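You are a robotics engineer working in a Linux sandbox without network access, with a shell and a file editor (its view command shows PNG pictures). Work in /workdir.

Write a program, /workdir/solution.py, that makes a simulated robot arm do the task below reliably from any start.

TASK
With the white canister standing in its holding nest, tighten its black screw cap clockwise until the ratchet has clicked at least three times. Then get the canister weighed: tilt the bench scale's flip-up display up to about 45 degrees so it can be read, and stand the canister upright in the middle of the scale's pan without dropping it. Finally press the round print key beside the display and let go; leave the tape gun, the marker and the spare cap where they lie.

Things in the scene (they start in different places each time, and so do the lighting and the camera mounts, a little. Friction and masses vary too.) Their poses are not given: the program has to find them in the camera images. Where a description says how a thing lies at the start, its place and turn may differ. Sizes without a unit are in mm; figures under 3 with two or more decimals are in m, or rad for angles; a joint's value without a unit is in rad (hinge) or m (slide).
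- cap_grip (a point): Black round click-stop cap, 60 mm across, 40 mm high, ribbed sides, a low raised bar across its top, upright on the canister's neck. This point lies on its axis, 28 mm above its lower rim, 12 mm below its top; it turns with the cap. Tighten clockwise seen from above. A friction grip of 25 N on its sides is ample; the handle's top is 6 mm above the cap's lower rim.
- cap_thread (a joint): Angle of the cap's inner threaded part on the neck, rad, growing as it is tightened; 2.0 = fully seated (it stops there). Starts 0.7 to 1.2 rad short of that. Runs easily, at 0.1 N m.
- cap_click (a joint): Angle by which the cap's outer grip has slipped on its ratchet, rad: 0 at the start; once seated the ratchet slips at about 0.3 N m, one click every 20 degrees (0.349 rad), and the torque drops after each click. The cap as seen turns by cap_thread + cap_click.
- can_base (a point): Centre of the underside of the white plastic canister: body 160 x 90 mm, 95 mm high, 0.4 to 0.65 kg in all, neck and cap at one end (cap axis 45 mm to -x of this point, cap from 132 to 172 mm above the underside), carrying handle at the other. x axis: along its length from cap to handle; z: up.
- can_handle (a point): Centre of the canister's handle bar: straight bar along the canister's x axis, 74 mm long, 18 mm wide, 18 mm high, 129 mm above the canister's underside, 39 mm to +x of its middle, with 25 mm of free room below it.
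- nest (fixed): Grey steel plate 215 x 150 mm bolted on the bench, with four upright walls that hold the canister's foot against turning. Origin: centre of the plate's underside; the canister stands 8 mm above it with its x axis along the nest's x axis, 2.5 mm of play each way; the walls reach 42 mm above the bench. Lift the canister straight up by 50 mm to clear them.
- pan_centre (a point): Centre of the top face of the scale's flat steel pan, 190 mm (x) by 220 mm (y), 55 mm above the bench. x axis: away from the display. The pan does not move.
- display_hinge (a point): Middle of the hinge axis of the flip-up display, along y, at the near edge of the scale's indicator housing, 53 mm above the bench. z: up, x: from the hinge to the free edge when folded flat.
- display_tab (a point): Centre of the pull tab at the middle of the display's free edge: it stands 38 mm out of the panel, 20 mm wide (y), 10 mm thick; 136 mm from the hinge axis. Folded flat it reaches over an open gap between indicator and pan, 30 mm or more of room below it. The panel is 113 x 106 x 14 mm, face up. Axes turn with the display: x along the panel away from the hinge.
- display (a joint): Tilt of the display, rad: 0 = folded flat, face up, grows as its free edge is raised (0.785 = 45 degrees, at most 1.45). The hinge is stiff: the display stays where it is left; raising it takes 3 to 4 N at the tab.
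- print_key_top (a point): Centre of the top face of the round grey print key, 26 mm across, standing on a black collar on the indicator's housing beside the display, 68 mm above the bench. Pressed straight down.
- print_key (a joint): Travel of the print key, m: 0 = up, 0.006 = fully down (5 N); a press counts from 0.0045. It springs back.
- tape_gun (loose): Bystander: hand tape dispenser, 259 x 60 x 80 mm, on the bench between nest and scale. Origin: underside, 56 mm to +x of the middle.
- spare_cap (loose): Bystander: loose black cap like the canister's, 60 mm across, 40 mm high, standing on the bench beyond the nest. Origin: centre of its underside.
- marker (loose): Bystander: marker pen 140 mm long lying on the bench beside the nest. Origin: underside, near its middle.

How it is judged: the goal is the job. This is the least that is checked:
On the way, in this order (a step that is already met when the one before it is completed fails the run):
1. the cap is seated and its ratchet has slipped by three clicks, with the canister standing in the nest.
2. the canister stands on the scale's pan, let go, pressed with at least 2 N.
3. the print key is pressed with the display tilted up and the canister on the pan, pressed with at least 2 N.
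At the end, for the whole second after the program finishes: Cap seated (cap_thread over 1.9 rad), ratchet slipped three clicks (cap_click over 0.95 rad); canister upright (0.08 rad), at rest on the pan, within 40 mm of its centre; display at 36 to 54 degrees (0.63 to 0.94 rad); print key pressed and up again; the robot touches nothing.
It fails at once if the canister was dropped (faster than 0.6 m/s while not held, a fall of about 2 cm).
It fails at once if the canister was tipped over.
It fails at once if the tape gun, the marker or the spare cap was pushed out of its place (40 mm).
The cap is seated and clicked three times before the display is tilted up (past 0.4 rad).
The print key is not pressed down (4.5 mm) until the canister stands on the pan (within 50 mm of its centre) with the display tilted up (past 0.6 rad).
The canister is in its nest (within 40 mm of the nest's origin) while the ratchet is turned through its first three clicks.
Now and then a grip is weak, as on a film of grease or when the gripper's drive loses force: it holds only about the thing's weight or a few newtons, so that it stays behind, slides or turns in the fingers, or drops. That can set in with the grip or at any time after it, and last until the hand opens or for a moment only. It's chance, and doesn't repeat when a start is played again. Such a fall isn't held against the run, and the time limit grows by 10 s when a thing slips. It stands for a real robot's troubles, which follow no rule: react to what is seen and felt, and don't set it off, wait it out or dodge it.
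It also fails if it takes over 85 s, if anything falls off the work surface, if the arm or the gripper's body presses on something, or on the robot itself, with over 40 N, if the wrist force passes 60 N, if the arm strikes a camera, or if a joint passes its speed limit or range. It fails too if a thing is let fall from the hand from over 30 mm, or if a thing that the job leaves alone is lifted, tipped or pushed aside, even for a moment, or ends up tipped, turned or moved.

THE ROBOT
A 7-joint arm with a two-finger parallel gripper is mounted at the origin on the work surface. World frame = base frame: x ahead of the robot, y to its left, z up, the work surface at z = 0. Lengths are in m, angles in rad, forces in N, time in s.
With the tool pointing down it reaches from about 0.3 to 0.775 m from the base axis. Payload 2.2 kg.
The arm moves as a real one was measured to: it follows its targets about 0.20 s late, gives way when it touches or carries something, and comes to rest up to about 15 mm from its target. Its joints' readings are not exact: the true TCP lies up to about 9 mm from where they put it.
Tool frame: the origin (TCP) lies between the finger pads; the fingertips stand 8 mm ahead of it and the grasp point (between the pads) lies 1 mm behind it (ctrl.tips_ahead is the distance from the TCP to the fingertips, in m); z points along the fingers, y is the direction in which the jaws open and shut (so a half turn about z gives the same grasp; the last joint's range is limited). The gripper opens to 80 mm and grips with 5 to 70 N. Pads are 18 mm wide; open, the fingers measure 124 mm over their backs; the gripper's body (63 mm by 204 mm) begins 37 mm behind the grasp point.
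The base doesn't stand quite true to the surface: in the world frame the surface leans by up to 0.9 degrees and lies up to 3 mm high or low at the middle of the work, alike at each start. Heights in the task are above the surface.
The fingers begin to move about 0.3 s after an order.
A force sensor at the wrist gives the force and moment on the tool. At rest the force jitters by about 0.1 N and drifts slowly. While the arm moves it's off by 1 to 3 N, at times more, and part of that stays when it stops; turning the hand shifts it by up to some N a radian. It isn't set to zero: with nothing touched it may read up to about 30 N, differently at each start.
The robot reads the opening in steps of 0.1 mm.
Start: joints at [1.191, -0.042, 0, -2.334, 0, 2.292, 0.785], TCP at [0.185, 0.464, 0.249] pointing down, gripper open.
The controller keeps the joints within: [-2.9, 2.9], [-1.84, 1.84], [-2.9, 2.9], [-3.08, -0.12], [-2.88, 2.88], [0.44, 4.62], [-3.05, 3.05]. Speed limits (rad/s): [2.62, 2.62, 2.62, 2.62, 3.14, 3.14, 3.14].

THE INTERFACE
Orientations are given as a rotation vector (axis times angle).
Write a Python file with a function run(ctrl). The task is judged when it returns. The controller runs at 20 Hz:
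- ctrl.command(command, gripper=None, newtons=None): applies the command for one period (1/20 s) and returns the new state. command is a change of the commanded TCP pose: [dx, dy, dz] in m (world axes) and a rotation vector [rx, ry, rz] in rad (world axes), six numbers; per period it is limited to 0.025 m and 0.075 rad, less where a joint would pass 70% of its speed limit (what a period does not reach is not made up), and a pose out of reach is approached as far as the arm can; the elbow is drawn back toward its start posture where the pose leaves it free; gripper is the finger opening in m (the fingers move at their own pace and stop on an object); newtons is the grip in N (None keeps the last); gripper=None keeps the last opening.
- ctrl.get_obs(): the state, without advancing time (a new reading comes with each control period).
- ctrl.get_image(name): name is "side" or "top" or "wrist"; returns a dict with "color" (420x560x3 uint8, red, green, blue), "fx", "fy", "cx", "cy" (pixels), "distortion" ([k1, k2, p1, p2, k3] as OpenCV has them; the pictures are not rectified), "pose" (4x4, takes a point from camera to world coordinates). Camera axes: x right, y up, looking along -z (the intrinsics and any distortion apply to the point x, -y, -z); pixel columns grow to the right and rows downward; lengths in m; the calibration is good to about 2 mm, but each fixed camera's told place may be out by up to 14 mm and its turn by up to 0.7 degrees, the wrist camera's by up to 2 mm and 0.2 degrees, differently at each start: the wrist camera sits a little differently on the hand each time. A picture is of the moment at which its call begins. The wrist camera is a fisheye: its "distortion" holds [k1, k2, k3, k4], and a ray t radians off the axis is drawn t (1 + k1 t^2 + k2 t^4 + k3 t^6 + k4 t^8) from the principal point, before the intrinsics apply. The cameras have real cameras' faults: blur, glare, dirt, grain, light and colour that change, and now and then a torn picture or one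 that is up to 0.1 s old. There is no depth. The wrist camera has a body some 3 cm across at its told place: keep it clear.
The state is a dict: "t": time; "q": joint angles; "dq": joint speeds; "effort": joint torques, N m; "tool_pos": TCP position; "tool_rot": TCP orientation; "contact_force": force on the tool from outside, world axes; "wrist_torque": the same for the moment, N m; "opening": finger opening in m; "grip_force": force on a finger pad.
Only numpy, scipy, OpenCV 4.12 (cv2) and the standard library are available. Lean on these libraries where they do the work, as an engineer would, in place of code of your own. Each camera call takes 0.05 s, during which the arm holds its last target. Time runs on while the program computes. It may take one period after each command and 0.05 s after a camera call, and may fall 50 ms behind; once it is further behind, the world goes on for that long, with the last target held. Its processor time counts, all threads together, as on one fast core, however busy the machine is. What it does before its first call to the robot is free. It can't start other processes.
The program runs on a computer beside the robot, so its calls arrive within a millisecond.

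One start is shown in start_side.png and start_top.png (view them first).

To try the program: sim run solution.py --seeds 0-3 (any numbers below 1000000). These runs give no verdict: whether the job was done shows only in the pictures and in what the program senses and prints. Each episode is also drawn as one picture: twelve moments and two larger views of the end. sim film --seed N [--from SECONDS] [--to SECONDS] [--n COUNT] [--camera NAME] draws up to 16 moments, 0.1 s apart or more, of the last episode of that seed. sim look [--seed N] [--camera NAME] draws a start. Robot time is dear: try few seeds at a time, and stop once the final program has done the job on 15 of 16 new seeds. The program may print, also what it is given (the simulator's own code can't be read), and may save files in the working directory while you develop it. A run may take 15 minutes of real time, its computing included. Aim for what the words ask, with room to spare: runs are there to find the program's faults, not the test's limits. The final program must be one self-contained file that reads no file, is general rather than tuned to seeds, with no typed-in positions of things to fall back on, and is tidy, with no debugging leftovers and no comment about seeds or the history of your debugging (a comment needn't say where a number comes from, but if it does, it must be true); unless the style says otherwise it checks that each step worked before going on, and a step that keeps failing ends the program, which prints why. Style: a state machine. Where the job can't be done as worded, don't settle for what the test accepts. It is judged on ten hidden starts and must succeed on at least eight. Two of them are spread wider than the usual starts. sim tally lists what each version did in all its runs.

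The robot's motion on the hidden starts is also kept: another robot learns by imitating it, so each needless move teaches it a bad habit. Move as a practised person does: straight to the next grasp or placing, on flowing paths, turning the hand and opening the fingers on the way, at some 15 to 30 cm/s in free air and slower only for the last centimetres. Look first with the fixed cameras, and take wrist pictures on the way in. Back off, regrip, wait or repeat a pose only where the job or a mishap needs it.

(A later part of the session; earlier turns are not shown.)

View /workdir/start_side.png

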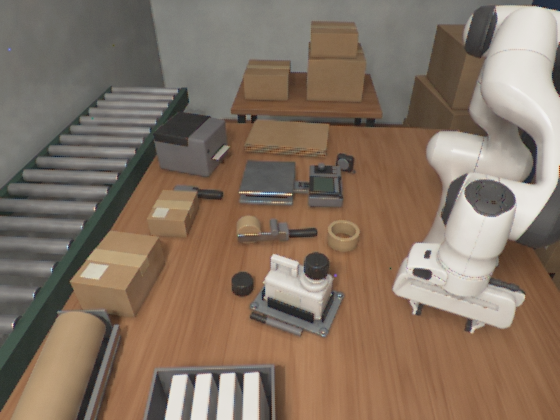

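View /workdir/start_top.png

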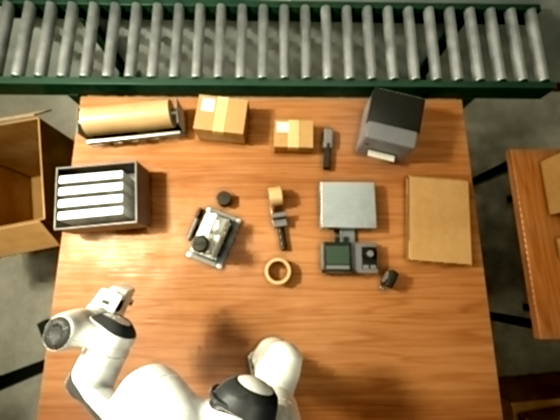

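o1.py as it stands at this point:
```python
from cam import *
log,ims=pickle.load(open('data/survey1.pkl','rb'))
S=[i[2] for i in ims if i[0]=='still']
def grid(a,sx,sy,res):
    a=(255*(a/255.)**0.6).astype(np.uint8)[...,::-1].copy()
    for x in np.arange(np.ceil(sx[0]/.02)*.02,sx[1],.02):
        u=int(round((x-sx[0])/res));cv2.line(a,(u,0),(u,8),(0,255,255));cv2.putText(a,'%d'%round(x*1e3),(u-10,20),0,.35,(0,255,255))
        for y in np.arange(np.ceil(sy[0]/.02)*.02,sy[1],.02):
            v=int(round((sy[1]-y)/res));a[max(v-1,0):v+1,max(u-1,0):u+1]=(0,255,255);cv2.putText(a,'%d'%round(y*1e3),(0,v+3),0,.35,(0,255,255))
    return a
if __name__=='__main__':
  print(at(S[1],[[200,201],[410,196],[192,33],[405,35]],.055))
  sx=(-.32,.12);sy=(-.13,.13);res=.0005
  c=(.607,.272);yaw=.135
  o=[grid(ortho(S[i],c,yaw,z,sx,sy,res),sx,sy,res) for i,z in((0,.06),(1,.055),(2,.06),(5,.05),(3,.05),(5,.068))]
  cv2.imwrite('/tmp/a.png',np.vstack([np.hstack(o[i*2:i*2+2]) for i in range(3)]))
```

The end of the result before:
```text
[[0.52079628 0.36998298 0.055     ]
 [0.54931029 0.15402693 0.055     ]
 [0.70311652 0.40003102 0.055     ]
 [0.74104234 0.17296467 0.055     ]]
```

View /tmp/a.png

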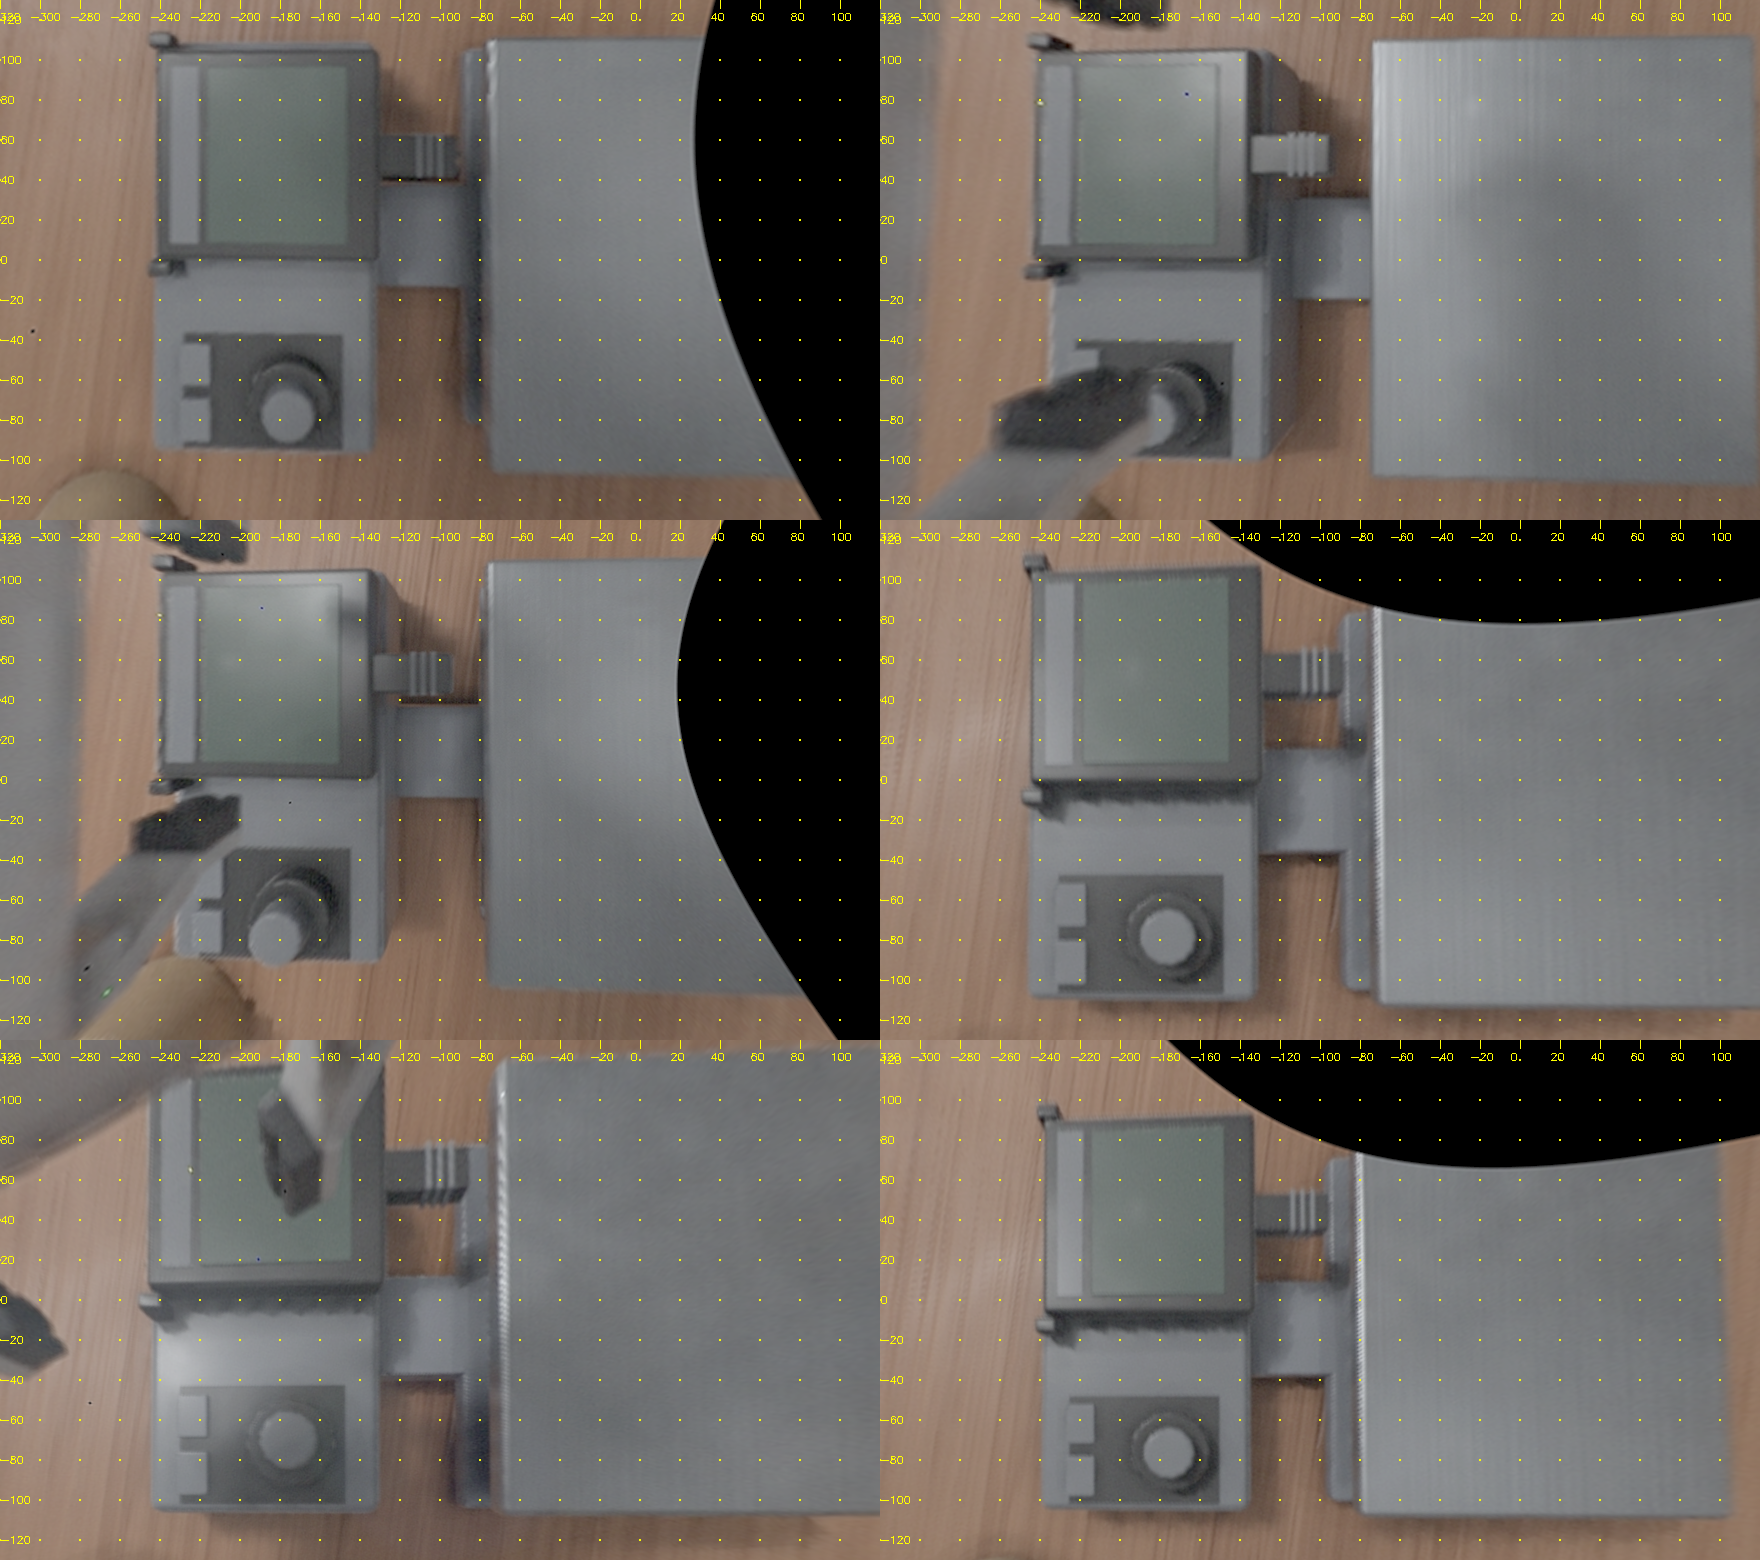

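```bash
cd /workdir; cat > o2.py <<'E'
from o1 import *
o=[]
for i,(u,v) in ((6,(335,80)),(7,(310,100)),(8,(320,160)),(9,(315,240)),(10,(230,130))):
    u0=int(np.clip(u-125,0,310));v0=int(np.clip(v-125,0,170))
    a=S[i]['color'][v0:v0+250,u0:u0+250]
    o.append(cv2.resize((255*(a/255.)**0.6).astype(np.uint8)[...,::-1],None,fx=2.6,fy=2.6,interpolation=cv2.INTER_CUBIC))
o.append(o[0]*0)
cv2.imwrite('/tmp/a.png',np.vstack([np.hstack(o[i*3:i*3+3]) for i in range(2)]))
sx=(-.13,.13);sy=(-.1,.1);res=.0005
c=(.535,-.163);yaw=-.02
o=[grid(ortho(S[i],c,yaw,z,sx,sy,res),sx,sy,res) for z in (.008,.042,.146) for i in (6,9,10)]
cv2.imwrite('/tmp/b.png',np.vstack([np.hstack(o[i*3:i*3+3]) for i in range(3)]))
E
python3 o2.py
```

View /tmp/a.png

View /tmp/b.png

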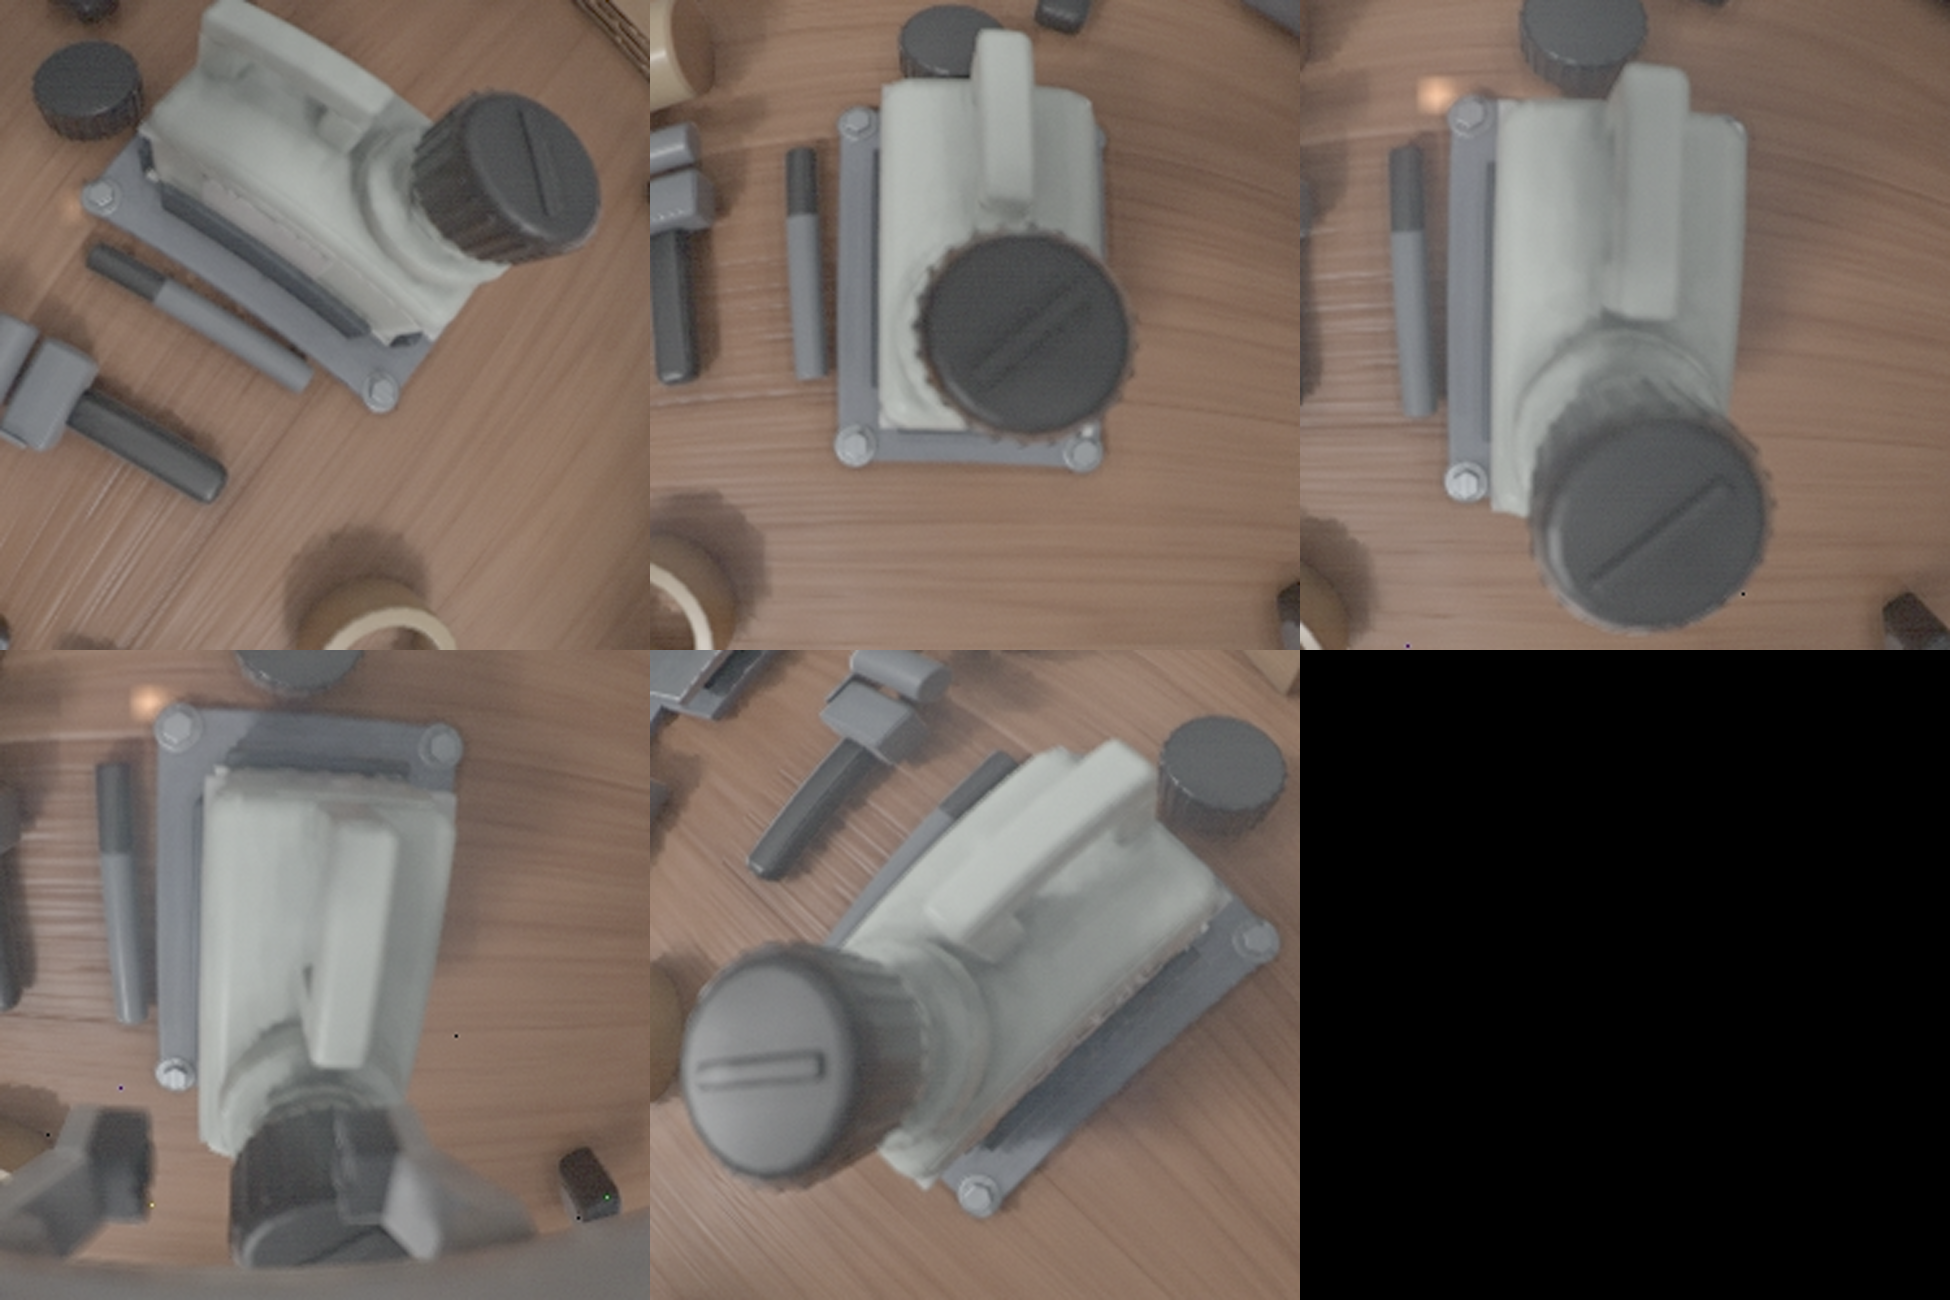

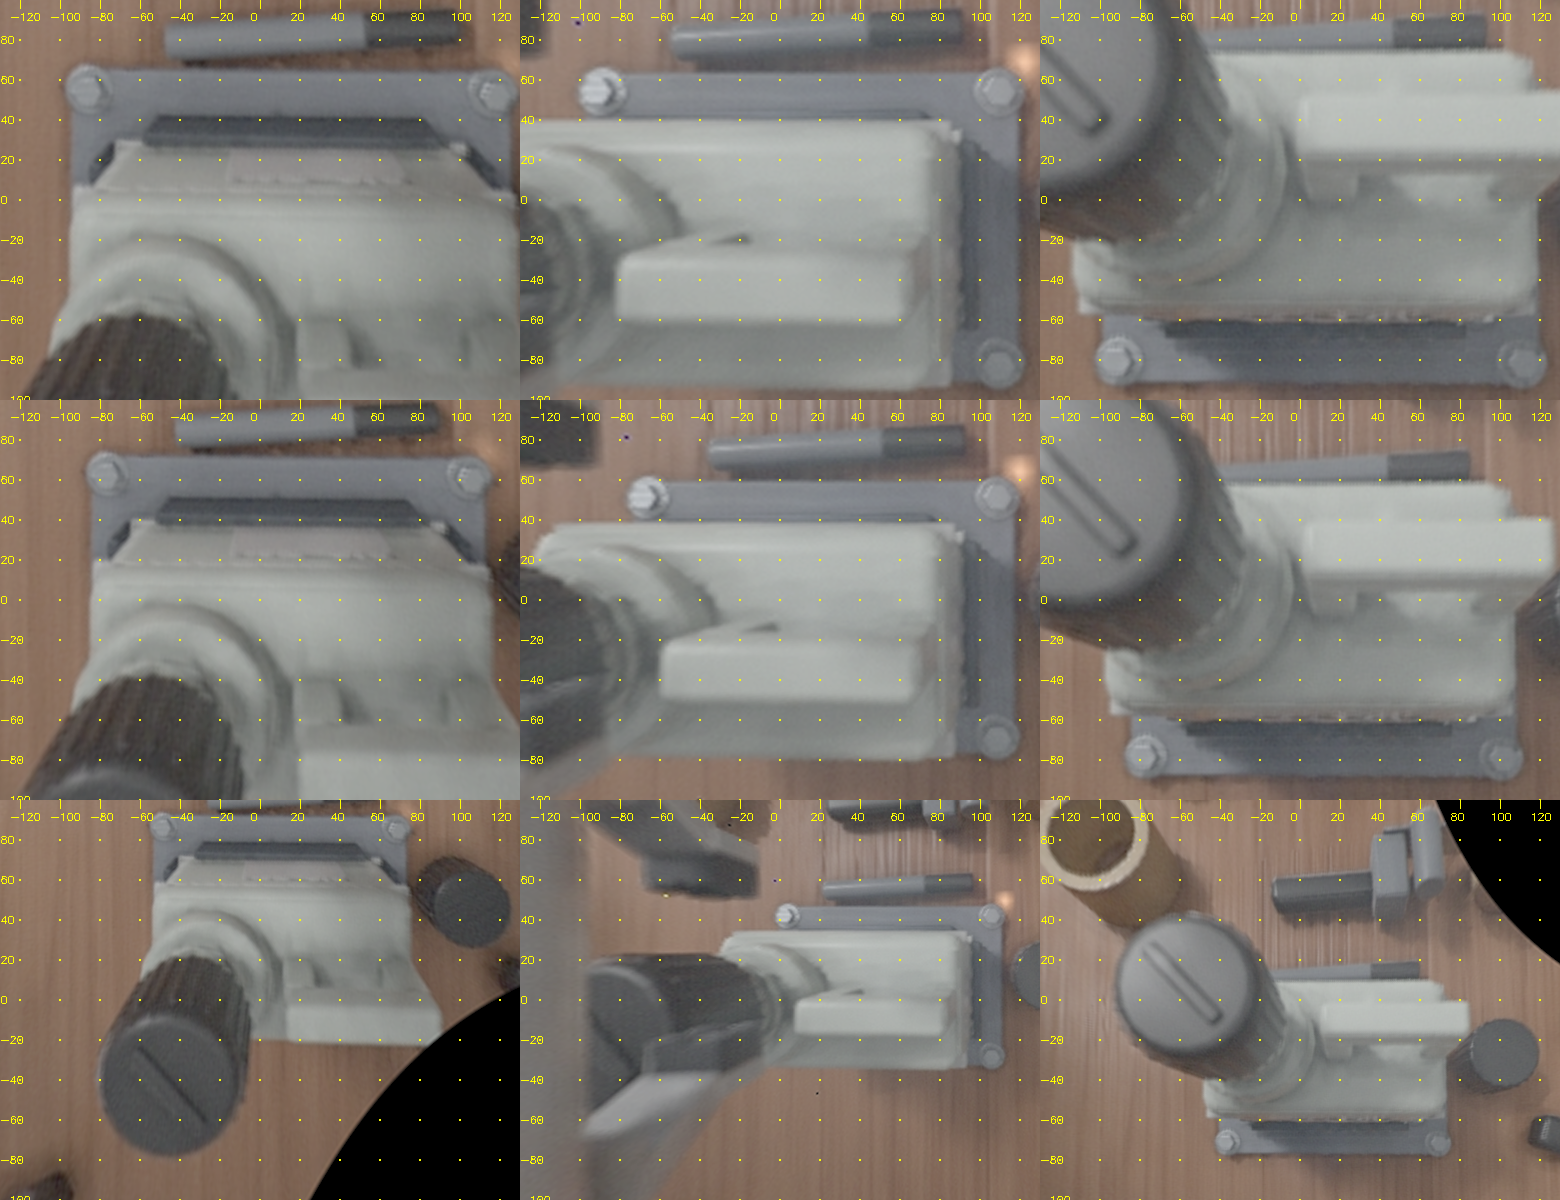

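```bash
cd /workdir; mkdir -p src; cat > src/vision.py <<'E'
# ----------------------------------------------------------------------------------------------
# Shapes of the things, in their own frames
# ----------------------------------------------------------------------------------------------

# How a surface looks: (lightness, warmth). Whatever lies behind a model is taken to be the bench.
BENCH, WHITE, BLACK = (0.0, 1.0), (0.7, 0.0), (-0.8, 0.0)
STEEL, GREY, DARK, LCD = (0.1, 0.0), (-0.15, 0.0), (-0.6, 0.0), (-0.3, -0.15)
MM = 1e-3


def frame(xyz=(0, 0, 0), rotvec=(0, 0, 0)):
    pose = np.eye(4)
    pose[:3, :3] = Rotation.from_rotvec(rotvec).as_matrix()
    pose[:3, 3] = xyz
    return pose


def apply(pose, points):
    return np.asarray(points) @ pose[:3, :3].T + pose[:3, 3]


def yaw_of(pose):
    return np.arctan2(pose[1, 0], pose[0, 0])


def unit(v):
    return v / (np.linalg.norm(v, axis=-1, keepdims=True) + 1e-12)


class Box:
    """A block given by its x, y and z ranges in mm."""

    def __init__(self, x, y, z, look=BLACK, pose=np.eye(4)):
        self.lo, self.hi = np.array([x, y, z], float).T * MM
        self.look, self.pose, self.inverse = look, pose, np.linalg.inv(pose)
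        points, tangents = [], []
        for axis in range(3):
            count = int(round((self.hi[axis] - self.lo[axis]) / 0.008))
            along = (np.arange(count) + 0.5) / max(count, 1)
            for corner in ((0, 0), (0, 1), (1, 0), (1, 1)):
                share = np.insert(np.tile(corner, (count, 1)).astype(float), axis, along, axis=1)
                points.append(self.lo + share * (self.hi - self.lo))
                tangents.append(np.tile(pose[:3, axis], (count, 1)))
        self.points, self.tangents = apply(pose, np.vstack(points)), np.vstack(tangents)

    def edges(self, eye):
        return self.points, self.tangents

    def distance(self, eye, rays):
        """Distance along each ray to the block, inf where it misses."""
        eye, rays = apply(self.inverse, eye), self.inverse[:3, :3] @ rays.T + 1e-12
        a, b = (self.lo - eye)[:, None] / rays, (self.hi - eye)[:, None] / rays
        near, far = np.minimum(a, b).max(0), np.maximum(a, b).min(0)
        return np.where((near < far) & (near > 0), near, np.inf)


class Cylinder:
    """An upright cylinder given by its centre, radius and z range in mm."""

    def __init__(self, centre, radius, z, look):
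        self.centre, self.radius, self.z = np.array(centre) * MM, radius * MM, np.array(z) * MM
        self.look = look

    def edges(self, eye):
        a = np.linspace(0, 2 * np.pi, 36, endpoint=False)
        radial = np.c_[np.cos(a), np.sin(a)]
        points = [np.c_[self.centre + self.radius * radial, np.full(len(a), z)] for z in self.z]
        tangents = [np.c_[-radial[:, 1], radial[:, 0], 0 * a]] * 2
        to_eye = eye[:2] - self.centre
        if np.hypot(*to_eye) > 1.3 * self.radius:
            heights = np.arange(self.z[0] + 0.003, self.z[1], 0.006)
            for side in (-1, 1):
                b = np.arctan2(*to_eye[::-1]) + side * np.arccos(self.radius / np.hypot(*to_eye))
                xy = self.centre + self.radius * np.array([np.cos(b), np.sin(b)])
                points.append(np.c_[np.tile(xy, (len(heights), 1)), heights])
                tangents.append(np.tile([0, 0, 1.0], (len(heights), 1)))
        return np.vstack(points), np.vstack(tangents)

    def distance(self, eye, rays):
        offset = eye[:2] - self.centre
        a, b = (rays[:, :2] ** 2).sum(1) + 1e-12, rays[:, :2] @ offset
        square = b * b - a * (offset @ offset - self.radius ** 2)
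        root = np.sqrt(np.maximum(square, 0))
        ends = (self.z - eye[2])[:, None] / (rays[:, 2] + 1e-12)
        near = np.maximum((-b - root) / a, ends.min(0))
        far = np.minimum((-b + root) / a, ends.max(0))
        return np.where((square > 0) & (near < far) & (near > 0), near, np.inf)


# Canister frame: centre of its underside.
CANISTER = [
    Box((-79, 79), (-44, 44), (0, 91), WHITE),
    Box((2, 76), (-9, 9), (120, 137), WHITE),
    Box((4, 18), (-8, 8), (91, 120), WHITE),
    Box((62, 76), (-8, 8), (91, 120), WHITE),
    Cylinder((-45, 0), 34, (91, 108), WHITE),
    Cylinder((-45, 0), 22, (108, 132), WHITE),
    Cylinder((-45, 0), 30, (132, 171), BLACK),
]
NEST = [
    Box((-107.5, 107.5), (-75, 75), (-8, 0), GREY),
    Box((-66, 66), (47.5, 53), (0, 34)),
    Box((-66, 66), (-53, -47.5), (0, 34)),
    Box((82.5, 88), (-35, 35), (0, 34)),
    Box((-88, -82.5), (-35, 35), (0, 34)),
]
NEST_FLOOR = 0.008
CAP_GRIP = np.array([-0.045, 0, 0.159])
HANDLE_GRIP = np.array([0.033, 0, 0.127])

# Scale frame: on the bench under the centre of the pan.
PAN_CENTRE = np.array([0, 0, 0.055])
HINGE = np.array([-0.269, 0.053, 0.053])
KEY_TOP = np.array([-0.198, -0.072, 0.068])
TAB_RADIUS = 0.139


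def display_frame(tilt):
    return frame(HINGE, (0, -tilt, 0))


def scale_model(tilt=0.0):
    hinged = display_frame(tilt)
    return [
        Box((-95, 95), (-110, 110), (45, 55), STEEL),
        Box((-90, 90), (-105, 105), (4, 24), GREY),
        Box((-152, -90), (-28, 28), (4, 18), GREY),
        Box((-267, -152), (-105, 105), (4, 44), GREY),
        Box((-250, -169), (-101, -44), (44, 45), DARK),
        Cylinder(KEY_TOP[:2] / MM, 19, (45, 58), BLACK),
        Cylinder(KEY_TOP[:2] / MM, 13, (58, 68), STEEL),
        Box((4, 117), (-53, 53), (-7, 7), DARK, hinged),
        Box((27, 100), (-45, 45), (7, 7.5), LCD, hinged),
        Box((10, 24), (-45, 45), (7, 7.5), STEEL, hinged),
        Box((117, 155), (-10, 10), (-5, 5), DARK, hinged),
    ]


def gripper_model(opening):
    """The hand in the tool frame, a little oversize: it hides part of the wrist picture."""
    inner = opening / MM / 2 - 3
    return [Box((-36, 36), (-108, 108), (-75, -35)),
            Box((-14, 14), (inner, inner + 26), (-37, 11)),
            Box((-14, 14), (-inner - 26, -inner), (-37, 11))]


def visible_edges(model, eye):
    """Points on the edges seen from `eye`, the direction across each, and its change of look."""
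    points, tangents = map(np.vstack, zip(*(solid.edges(eye) for solid in model)))
    across = unit(np.cross(tangents, unit(points - eye)))
    rays = unit(np.vstack([points + 0.001 * across, points - 0.001 * across]) - eye)
    depth = np.array([solid.distance(eye, rays) for solid in model] + [np.full(len(rays), 9.0)])
    looks = np.array([solid.look for solid in model] + [BENCH])[depth.argmin(0)].reshape(2, -1, 2)
    contrast = looks[0] - looks[1]
    nearest = depth.min(0).reshape(2, -1).min(0)
    keep = np.abs(nearest - np.linalg.norm(points - eye, axis=1)) < 0.005
    keep &= np.abs(contrast).sum(1) > 0.2
    return points[keep], tangents[keep], across[keep], np.clip(contrast[keep], -1, 1)


# ----------------------------------------------------------------------------------------------
# Finding the shapes in pictures
# ----------------------------------------------------------------------------------------------

class Picture:
    """A camera picture reduced to lightness and warmth, with the means to project into it."""

    def __init__(self, image, state=None):
        self.pose = np.array(image["pose"]) @ np.diag([1.0, -1, -1, 1])
        self.eye = self.pose[:3, 3]
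        self.focal = np.array([image["fx"], image["fy"]])
        self.centre = np.array([image["cx"], image["cy"]])
        self.distortion = np.array(image["distortion"], float)
        self.hand = None if state is None else (tool_pose(state), gripper_model(state["opening"]))
        red, green, blue = cv2.split(cv2.GaussianBlur(image["color"].astype(np.float32), (0, 0), 0.9))
        light = (red + 2 * green + blue) / 4
        floor = 0.25 * float(light.mean())
        self.look = cv2.merge([np.log(light + floor), 3 * (red - blue) / (red + blue + 2 * floor)])

    def project(self, points):
        local = (points - self.eye) @ self.pose[:3, :3]
        x, y, z = local[..., 0], local[..., 1], local[..., 2]
        if len(self.distortion) == 4:
            radius = np.hypot(x, y) + 1e-12
            angle = np.arctan2(radius, z)
            gain = angle * np.polyval([*self.distortion[::-1], 1], angle ** 2) / radius
        else:
            k1, k2, _, _, k3 = self.distortion
            gain = np.polyval([k3, k2, k1, 1], np.minimum((x * x + y * y) / (z * z), 1)) / z
        return local[..., :2] * gain[..., None] * self.focal + self.centre

    def sample(self, pixels):
        return cv2.remap(self.look, pixels.astype(np.float32), None, cv2.INTER_LINEAR,
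                         borderMode=cv2.BORDER_REPLICATE)

    def shows(self, points):
        pixels = self.project(points)
        shown = np.all((pixels > 4) & (pixels < np.array(self.look.shape[1::-1]) - 5), axis=1)
        if self.hand is not None:
            to_tool = np.linalg.inv(self.hand[0])
            eye = apply(to_tool, self.eye)
            rays = apply(to_tool, points) - eye
            for solid in self.hand[1]:
                shown &= solid.distance(eye, rays) > 1
        return shown


class EdgeProfiles:
    """Evidence for each visible model edge at each pixel offset across it."""

    def __init__(self, picture, model, pose, reach):
        points, tangents, across, contrast = visible_edges(model, apply(np.linalg.inv(pose), picture.eye))
        keep = picture.shows(apply(pose, points))
        self.points = apply(pose, points[keep])
        self.reach, self.count = reach, int(keep.sum())
        if self.count < 20:
            self.count = 0
            return
        pixels = picture.project(self.points)
        rates = np.stack([picture.project(self.points + 1e-4 * e) - pixels for e in np.eye(3)], 2) / 1e-4
        along = unit(np.einsum("nij,nj->ni", rates, tangents[keep] @ pose[:3, :3].T))
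        normal = along[:, ::-1] * [1, -1]
        normal *= np.sign(np.einsum("ni,nij,nj->n", normal, rates, across[keep] @ pose[:3, :3].T))[:, None]
        self.rates = np.einsum("ni,nij->nj", normal, rates)
        line = pixels[:, None] + np.arange(-reach - 1, reach + 2)[:, None] * normal[:, None]
        look = sum(picture.sample(line + k * along[:, None]) for k in (-1.5, 0, 1.5)) / 3
        contrast = contrast[keep]
        step = np.einsum("nkc,nc->nk", look[:, 2:] - look[:, :-2], unit(contrast))
        self.weight = np.minimum(np.linalg.norm(contrast, axis=1), 1)
        self.step = step
        self.evidence = step / (maximum_filter1d(np.abs(step), 7, axis=1) + 0.12)

    def jacobian(self, pivot):
        """Pixels across each edge per unit of shift and of turn about the pivot."""
        return np.hstack([self.rates, np.cross(self.points - pivot, self.rates)])

    def score(self, offsets, blur=0.0):
        """Mean evidence with the edges moved by each row of `offsets`."""
        table = gaussian_filter1d(self.evidence, blur, axis=1) if blur else self.evidence
        table = np.pad(table * self.weight[:, None], ((0, 0), (1, 1))).astype(np.float32)
        column = np.clip(offsets + (self.reach + 1.5), 0, 2 * self.reach + 2).astype(np.int32)
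        return table.ravel()[column + np.arange(self.count) * table.shape[1]].sum(-1) / self.weight.sum()

    def peaks(self):
        """Sub-pixel offset of the best evidence across each edge, and its strength."""
        offsets = np.arange(-self.reach, self.reach + 1)
        best = (self.evidence * np.exp(-0.5 * (offsets / self.reach) ** 2))[:, 1:-1].argmax(1) + 1
        rows = np.arange(self.count)
        a, b, c = (self.step[rows, best + k] for k in (-1, 0, 1))
        fine = np.clip(0.5 * (c - a) / np.maximum(2 * b - a - c, 1e-6), -0.7, 0.7)
        return offsets[best] + fine, np.maximum(self.evidence[rows, best], 0) * self.weight


def moved(pose, change, pivot):
    return frame(pivot + change[:3], change[3:]) @ frame(-pivot) @ pose


def fit(picture, model, pose, spread, anchor):
    """Fit a model to a picture near `pose`. Returns the new pose and the match (0 to about 0.8).

    `spread` bounds the search: shift along x, y, z and turn about them, at the model's point `anchor`.
    """
    spread, pivot, start = np.asarray(spread, float), apply(pose, anchor), pose
    pixel = np.linalg.norm(pivot - picture.eye) / picture.focal[0]
    for share in (1.0, 0.4):
        reach = share * spread[:3].max() / pixel
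        if reach < 1.5:
            break
        edges = EdgeProfiles(picture, model, pose, int(1.5 * reach) + 4)
        if not edges.count:
            return start, 0.0
        trials = TRIALS * (share * spread).astype(np.float32)
        scores = edges.score(trials @ edges.jacobian(pivot).T.astype(np.float32), max(reach / 6, 0.5))
        pose = moved(pose, trials[np.argsort(scores)[-4:]].mean(0), pivot)
    for reach in (5, 3, 3):
        edges = EdgeProfiles(picture, model, pose, reach)
        if not edges.count:
            return start, 0.0
        offsets, strength = edges.peaks()
        here = apply(pose, anchor)
        jacobian = edges.jacobian(here) * spread
        drift = np.r_[here - pivot, Rotation.from_matrix(pose[:3, :3] @ start[:3, :3].T).as_rotvec()] / spread
        change = np.zeros(6)
        for _ in range(4):
            weight = strength / (1 + ((offsets - jacobian @ change) / (0.35 * reach)) ** 2)
            change = np.linalg.solve(jacobian.T * weight @ jacobian + PRIOR * np.eye(6),
                                     jacobian.T * weight @ offsets - PRIOR * drift)
        pose = moved(pose, change * spread, here)
    return pose, float(edges.score(jacobian @ change))


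TRIALS = np.vstack([np.zeros(6), 2 * qmc.Sobol(6, seed=0).random(2048) - 1]).astype(np.float32)
PRIOR = 10.0
CELL = 0.008
WORK_X, WORK_Y = np.arange(0.3, 0.82, CELL), np.arange(-0.52, 0.52, CELL)


def search(picture, model, height, yaws):
    """Match of a level model with its origin at `height`, for each yaw at each cell of the work area."""
    margin = 38
    xs, ys = (axis[0] + CELL * np.arange(-margin, len(axis) + margin) for axis in (WORK_X, WORK_Y))
    ground = np.stack(np.meshgrid(xs, ys, [height], indexing="ij"), -1)[:, :, 0]
    middle = np.array([WORK_X.mean(), WORK_Y.mean(), height])
    smooth = copy.copy(picture)
    smooth.look = cv2.GaussianBlur(picture.look, (0, 0), 1.2)

    @functools.cache
    def windows(level):
        look = smooth.sample(smooth.project(ground + [0, 0, level * MM]))
        slope = np.stack(np.gradient(look, axis=(0, 1)))
        slope /= np.linalg.norm(slope, axis=0) + 0.05
        slope = np.ascontiguousarray(slope.transpose(0, 3, 1, 2))
        return sliding_window_view(slope, (len(WORK_X), len(WORK_Y)), axis=(2, 3))

    scores = np.zeros((len(yaws), len(WORK_X), len(WORK_Y)), np.float32)
    for score, yaw in zip(scores, yaws):
        pose = frame(middle, (0, 0, yaw))
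        eye = apply(np.linalg.inv(pose), picture.eye)
        points, tangents, across, contrast = visible_edges(model, eye)
        flat = np.flatnonzero(np.abs(tangents[:, 2]) < 0.1)[::2]
        rays = points[flat] - eye
        normal = across[flat] - rays * across[flat, 2:] / rays[:, 2:]
        normal -= tangents[flat] * (normal * tangents[flat]).sum(1, keepdims=True)
        normal = unit(normal) @ pose[:3, :3].T
        weights = (normal[:, :2, None] * contrast[flat, None, :]).astype(np.float32)
        cells = np.round((points[flat] @ pose[:3, :3].T)[:, :2] / CELL).astype(int) + margin
        levels = np.round(points[flat, 2] / MM / 4).astype(int) * 4
        for level, (i, j), weight in zip(levels, cells, weights):
            window = windows(level)
            for axis, channel in np.argwhere(np.abs(weight) > 0.15):
                score += weight[axis, channel] * window[axis, channel, i, j]
        score /= np.linalg.norm(contrast[flat], axis=1).sum()
    return scores


def locate(pictures, model, height, yaws):
    """Find a model anywhere in the work area. Returns its pose, and the match, in each picture."""
    maps = [search(picture, model, height, yaws) for picture in pictures]
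    total = sum(maximum_filter(m, (1, 3, 3)) for m in maps)
    k, i, j = np.unravel_index(total.argmax(), total.shape)
    guess = frame((WORK_X[i], WORK_Y[j], height), (0, 0, yaws[k]))
    return [fit(picture, model, guess, (0.025, 0.025, 0.001, 0.002, 0.002, 0.1), (0, 0, 0))
            for picture in pictures]


def tool_pose(state):
    return frame(state["tool_pos"], state["tool_rot"])
E
cat > src/head.py <<'E'
import copy
import functools

import cv2
import numpy as np
from numpy.lib.stride_tricks import sliding_window_view
from scipy.ndimage import gaussian_filter1d, maximum_filter, maximum_filter1d
from scipy.spatial.transform import Rotation
from scipy.stats import qmc

cv2.setNumThreads(1)

E
cat > v.py <<'E'
exec(open('/workdir/src/head.py').read());exec(open('/workdir/src/vision.py').read())
import pickle,time
np.set_printoptions(precision=1,suppress=True,linewidth=200)
def overlay(im,pic,model,pose,k=3,half=70,img=None,gamma=.7):
    a=cv2.resize((255*(im['color']/255.)**gamma).astype(np.uint8)[...,::-1],None,fx=k,fy=k,interpolation=cv2.INTER_CUBIC) if img is None else img
    P=apply(pose,visible_edges(model,apply(np.linalg.inv(pose),pic.eye))[0]);P=P[pic.shows(P)]
    uv=(pic.project(P)+.5)*k-.5
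    for u in uv: cv2.circle(a,tuple(np.round(u).astype(int)),1,(0,255,0),-1)
    if not half: return a
    c=(uv.max(0)+uv.min(0))/2 if len(uv) else (280*k,210*k)
    return cv2.getRectSubPix(a,(int(2*half*k),int(2*half*k)),(float(int(c[0]))+.5,float(int(c[1]))+.5))
def sheet(o,n,f):
    o=list(o)
    while len(o)%n:o.append(o[0]*0)
    cv2.imwrite(f,np.vstack([np.hstack(o[i:i+n]) for i in range(0,len(o),n)]))
def sh(p): return np.r_[p[:3,3]*1e3,np.degrees(Rotation.from_matrix(p[:3,:3]).as_euler('xyz'))]
E
cat > t1.py <<'E'
from v import *
o=[]
for s in range(24):
    d=pickle.load(open(f'data/s{s:03d}.pkl','rb'));t=time.process_time()
    pics=[Picture(d[n]) for n in('top','side')]
    for m,h,y in((CANISTER+NEST,.008,np.radians(np.arange(-180,180,10))),(scale_model(),0,np.radians(np.arange(-40,41,4)))):
        r=locate(pics,m,h,y)
        print(s,sh(r[0][0])[[0,1,5]],(sh(r[1][0])-sh(r[0][0]))[[0,1,5]],'%.2f %.2f'%(r[0][1],r[1][1]),end=' | ')
        o+=[overlay(d[n],p,m,q[0],1.1,75,gamma=1) for n,p,q in zip(('top','side'),pics,r)]
    print('%.2f'%(time.process_time()-t))
sheet(o,12,'/tmp/a.png')
E
OMP_NUM_THREADS=1 OPENBLAS_NUM_THREADS=1 python3 t1.py
```

View /tmp/a.png

```text
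0 [450.8 195.1 -36.7] [-13.3   9.6  -1.3] 0.46 0.49 | 0 [ 606.9 -307.2    4.6] [-12.1  25.9   1.4] 0.54 0.51 | 0.95
1 [ 530.2 -148.4   -1.2] [  5.4 -18.5   0.8] 0.59 0.55 | 1 [609.6 291.4   8.4] [  7.1 -11.6   0.1] 0.54 0.44 | 0.90
2 [626.9 194.2  -0.8] [-0.  13.5 -0.8] 0.54 0.56 | 2 [ 656.9 -173.8   -9.7] [ 3.  21.7 -0.6] 0.60 0.52 | 0.81
3 [ 472.  -156.1    0.7] [-2.4 -3.9 -0.9] 0.63 0.54 | 3 [611.5 177.9  -7.4] [-0.   5.4 -0.4] 0.51 0.49 | 0.93
4 [563.1 312.6 -25. ] [6.7 9.9 0.7] 0.63 0.46 | 4 [ 656.4 -242.8   -7.6] [14.1 10.1  0.3] 0.57 0.48 | 0.91
5 [612.8 225.   23.4] [0.8 7.7 0.3] 0.44 0.59 | 5 [ 636.7 -308.1   -6.1] [7.2 8.9 0.6] 0.51 0.54 | 0.85
6 [ 536.5 -324.1   -1.6] [-0.4  4.1 -0.7] 0.69 0.58 | 6 [654.2 207.6   8.6] [ 5.4  9.5 -1.3] 0.61 0.51 | 0.92
7 [562.7 316.3 -20.1] [ 4.  11.5 -0.4] 0.59 0.57 | 7 [ 673.2 -160.7    8.1] [ 3.7  5.7 -0.1] 0.60 0.51 | 0.78
8 [547.8 306.2   4.2] [-9.1 -7.3 -0.2] 0.56 0.49 | 8 [ 626.6 -345.9   -3.4] [ -9.9 -20.6   0.2] 0.57 0.51 | 0.78
9 [ 633.5 -176.8   31.5] [-12.5  33.1   1. ] 0.56 0.49 | 9 [658.3 268.5   9.7] [-12.9  27.1   0.5] 0.43 0.40 | 0.91
10 [553.1 274.2  -7.7] [-1.2 20.3  0.3] 0.64 0.47 | 10 [ 602.6 -297.8    7.6] [ 1.4 25.6  0.6] 0.55 0.46 | 0.91
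11 [557.6 138.1 -55.2] [31.1 -3.7  0.5] 0.32 0.58 | 11 [ 541.9 -326.1   -8.4] [ 31.  -10.4  -0.1] 0.44 0.52 | 0.82
12 [ 530.  -176.     1.8] [ 10.2 -10.9   1.5] 0.56 0.47 | 12 [604.5 241.   -8.7] [ 2.8 -4.   0.1] 0.56 0.37 | 0.84
13 [ 537.4 -159.4  -24.1] [-18.6 -14.9   0.8] 0.50 0.63 | 13 [661.1 234.  -11. ] [-20.8 -11.3   0.2] 0.45 0.49 | 0.78
14 [ 505.9 -233.3   18.6] [ 14.2 -15.9   1. ] 0.51 0.53 | 14 [669.2 164.3   5.8] [ 13.4 -13.7  -0.5] 0.57 0.44 | 0.97
15 [565.5 214.3  -8.5] [-7.6  5.9  0.4] 0.66 0.44 | 15 [ 600.3 -312.5   -3.7] [-10.    3.5  -0.2] 0.41 0.49 | 0.98
16 [ 605.8 -209.9    8.2] [22.3 -8.4  0. ] 0.63 0.56 | 16 [600.9 257.8   8.3] [18.3  0.7 -0.5] 0.60 0.41 | 1.01
17 [623.1 196.3  -8.4] [ 13.  -18.6  -0.8] 0.57 0.59 | 17 [ 588.7 -340.9    2.8] [ 14.7 -34.2   0.6] 0.51 0.48 | 1.02
18 [ 599.3 -208.   -18.9] [-2.  15.4 -0.2] 0.43 0.55 | 18 [680.5 233.   10.5] [-3.1 17.7 -0.2] 0.54 0.43 | 0.98
19 [ 444.7 -294.7  -16.3] [  5.4 -15.6  -0.6] 0.61 0.55 | 19 [693.3 225.3  -8.9] [ 5.7 -9.2 -0.8] 0.57 0.41 | 0.98
20 [ 422.5 -321.   -17.8] [15.3  4.3 -0.1] 0.62 0.57 | 20 [568.  338.5  12. ] [12.   6.4 -0.5] 0.57 0.41 | 0.95
21 [474.  149.8 -15.1] [-27.5  -3.3   0.8] 0.55 0.45 | 21 [ 638.4 -201.    -8.6] [-24.8   3.7  -0.1] 0.58 0.47 | 0.97
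22 [ 644.8 -229.6   26.2] [-1.8  7.3  0.6] 0.64 0.59 | 22 [630.5 219.2   7.8] [-6.3 10.   0.5] 0.50 0.48 | 0.92
23 [471.8 255.1 -19.2] [-5.  10.2  0.4] 0.60 0.51 | 23 [ 641.  -235.1   -7. ] [4.  9.8 1. ] 0.43 0.54 | 0.93
```

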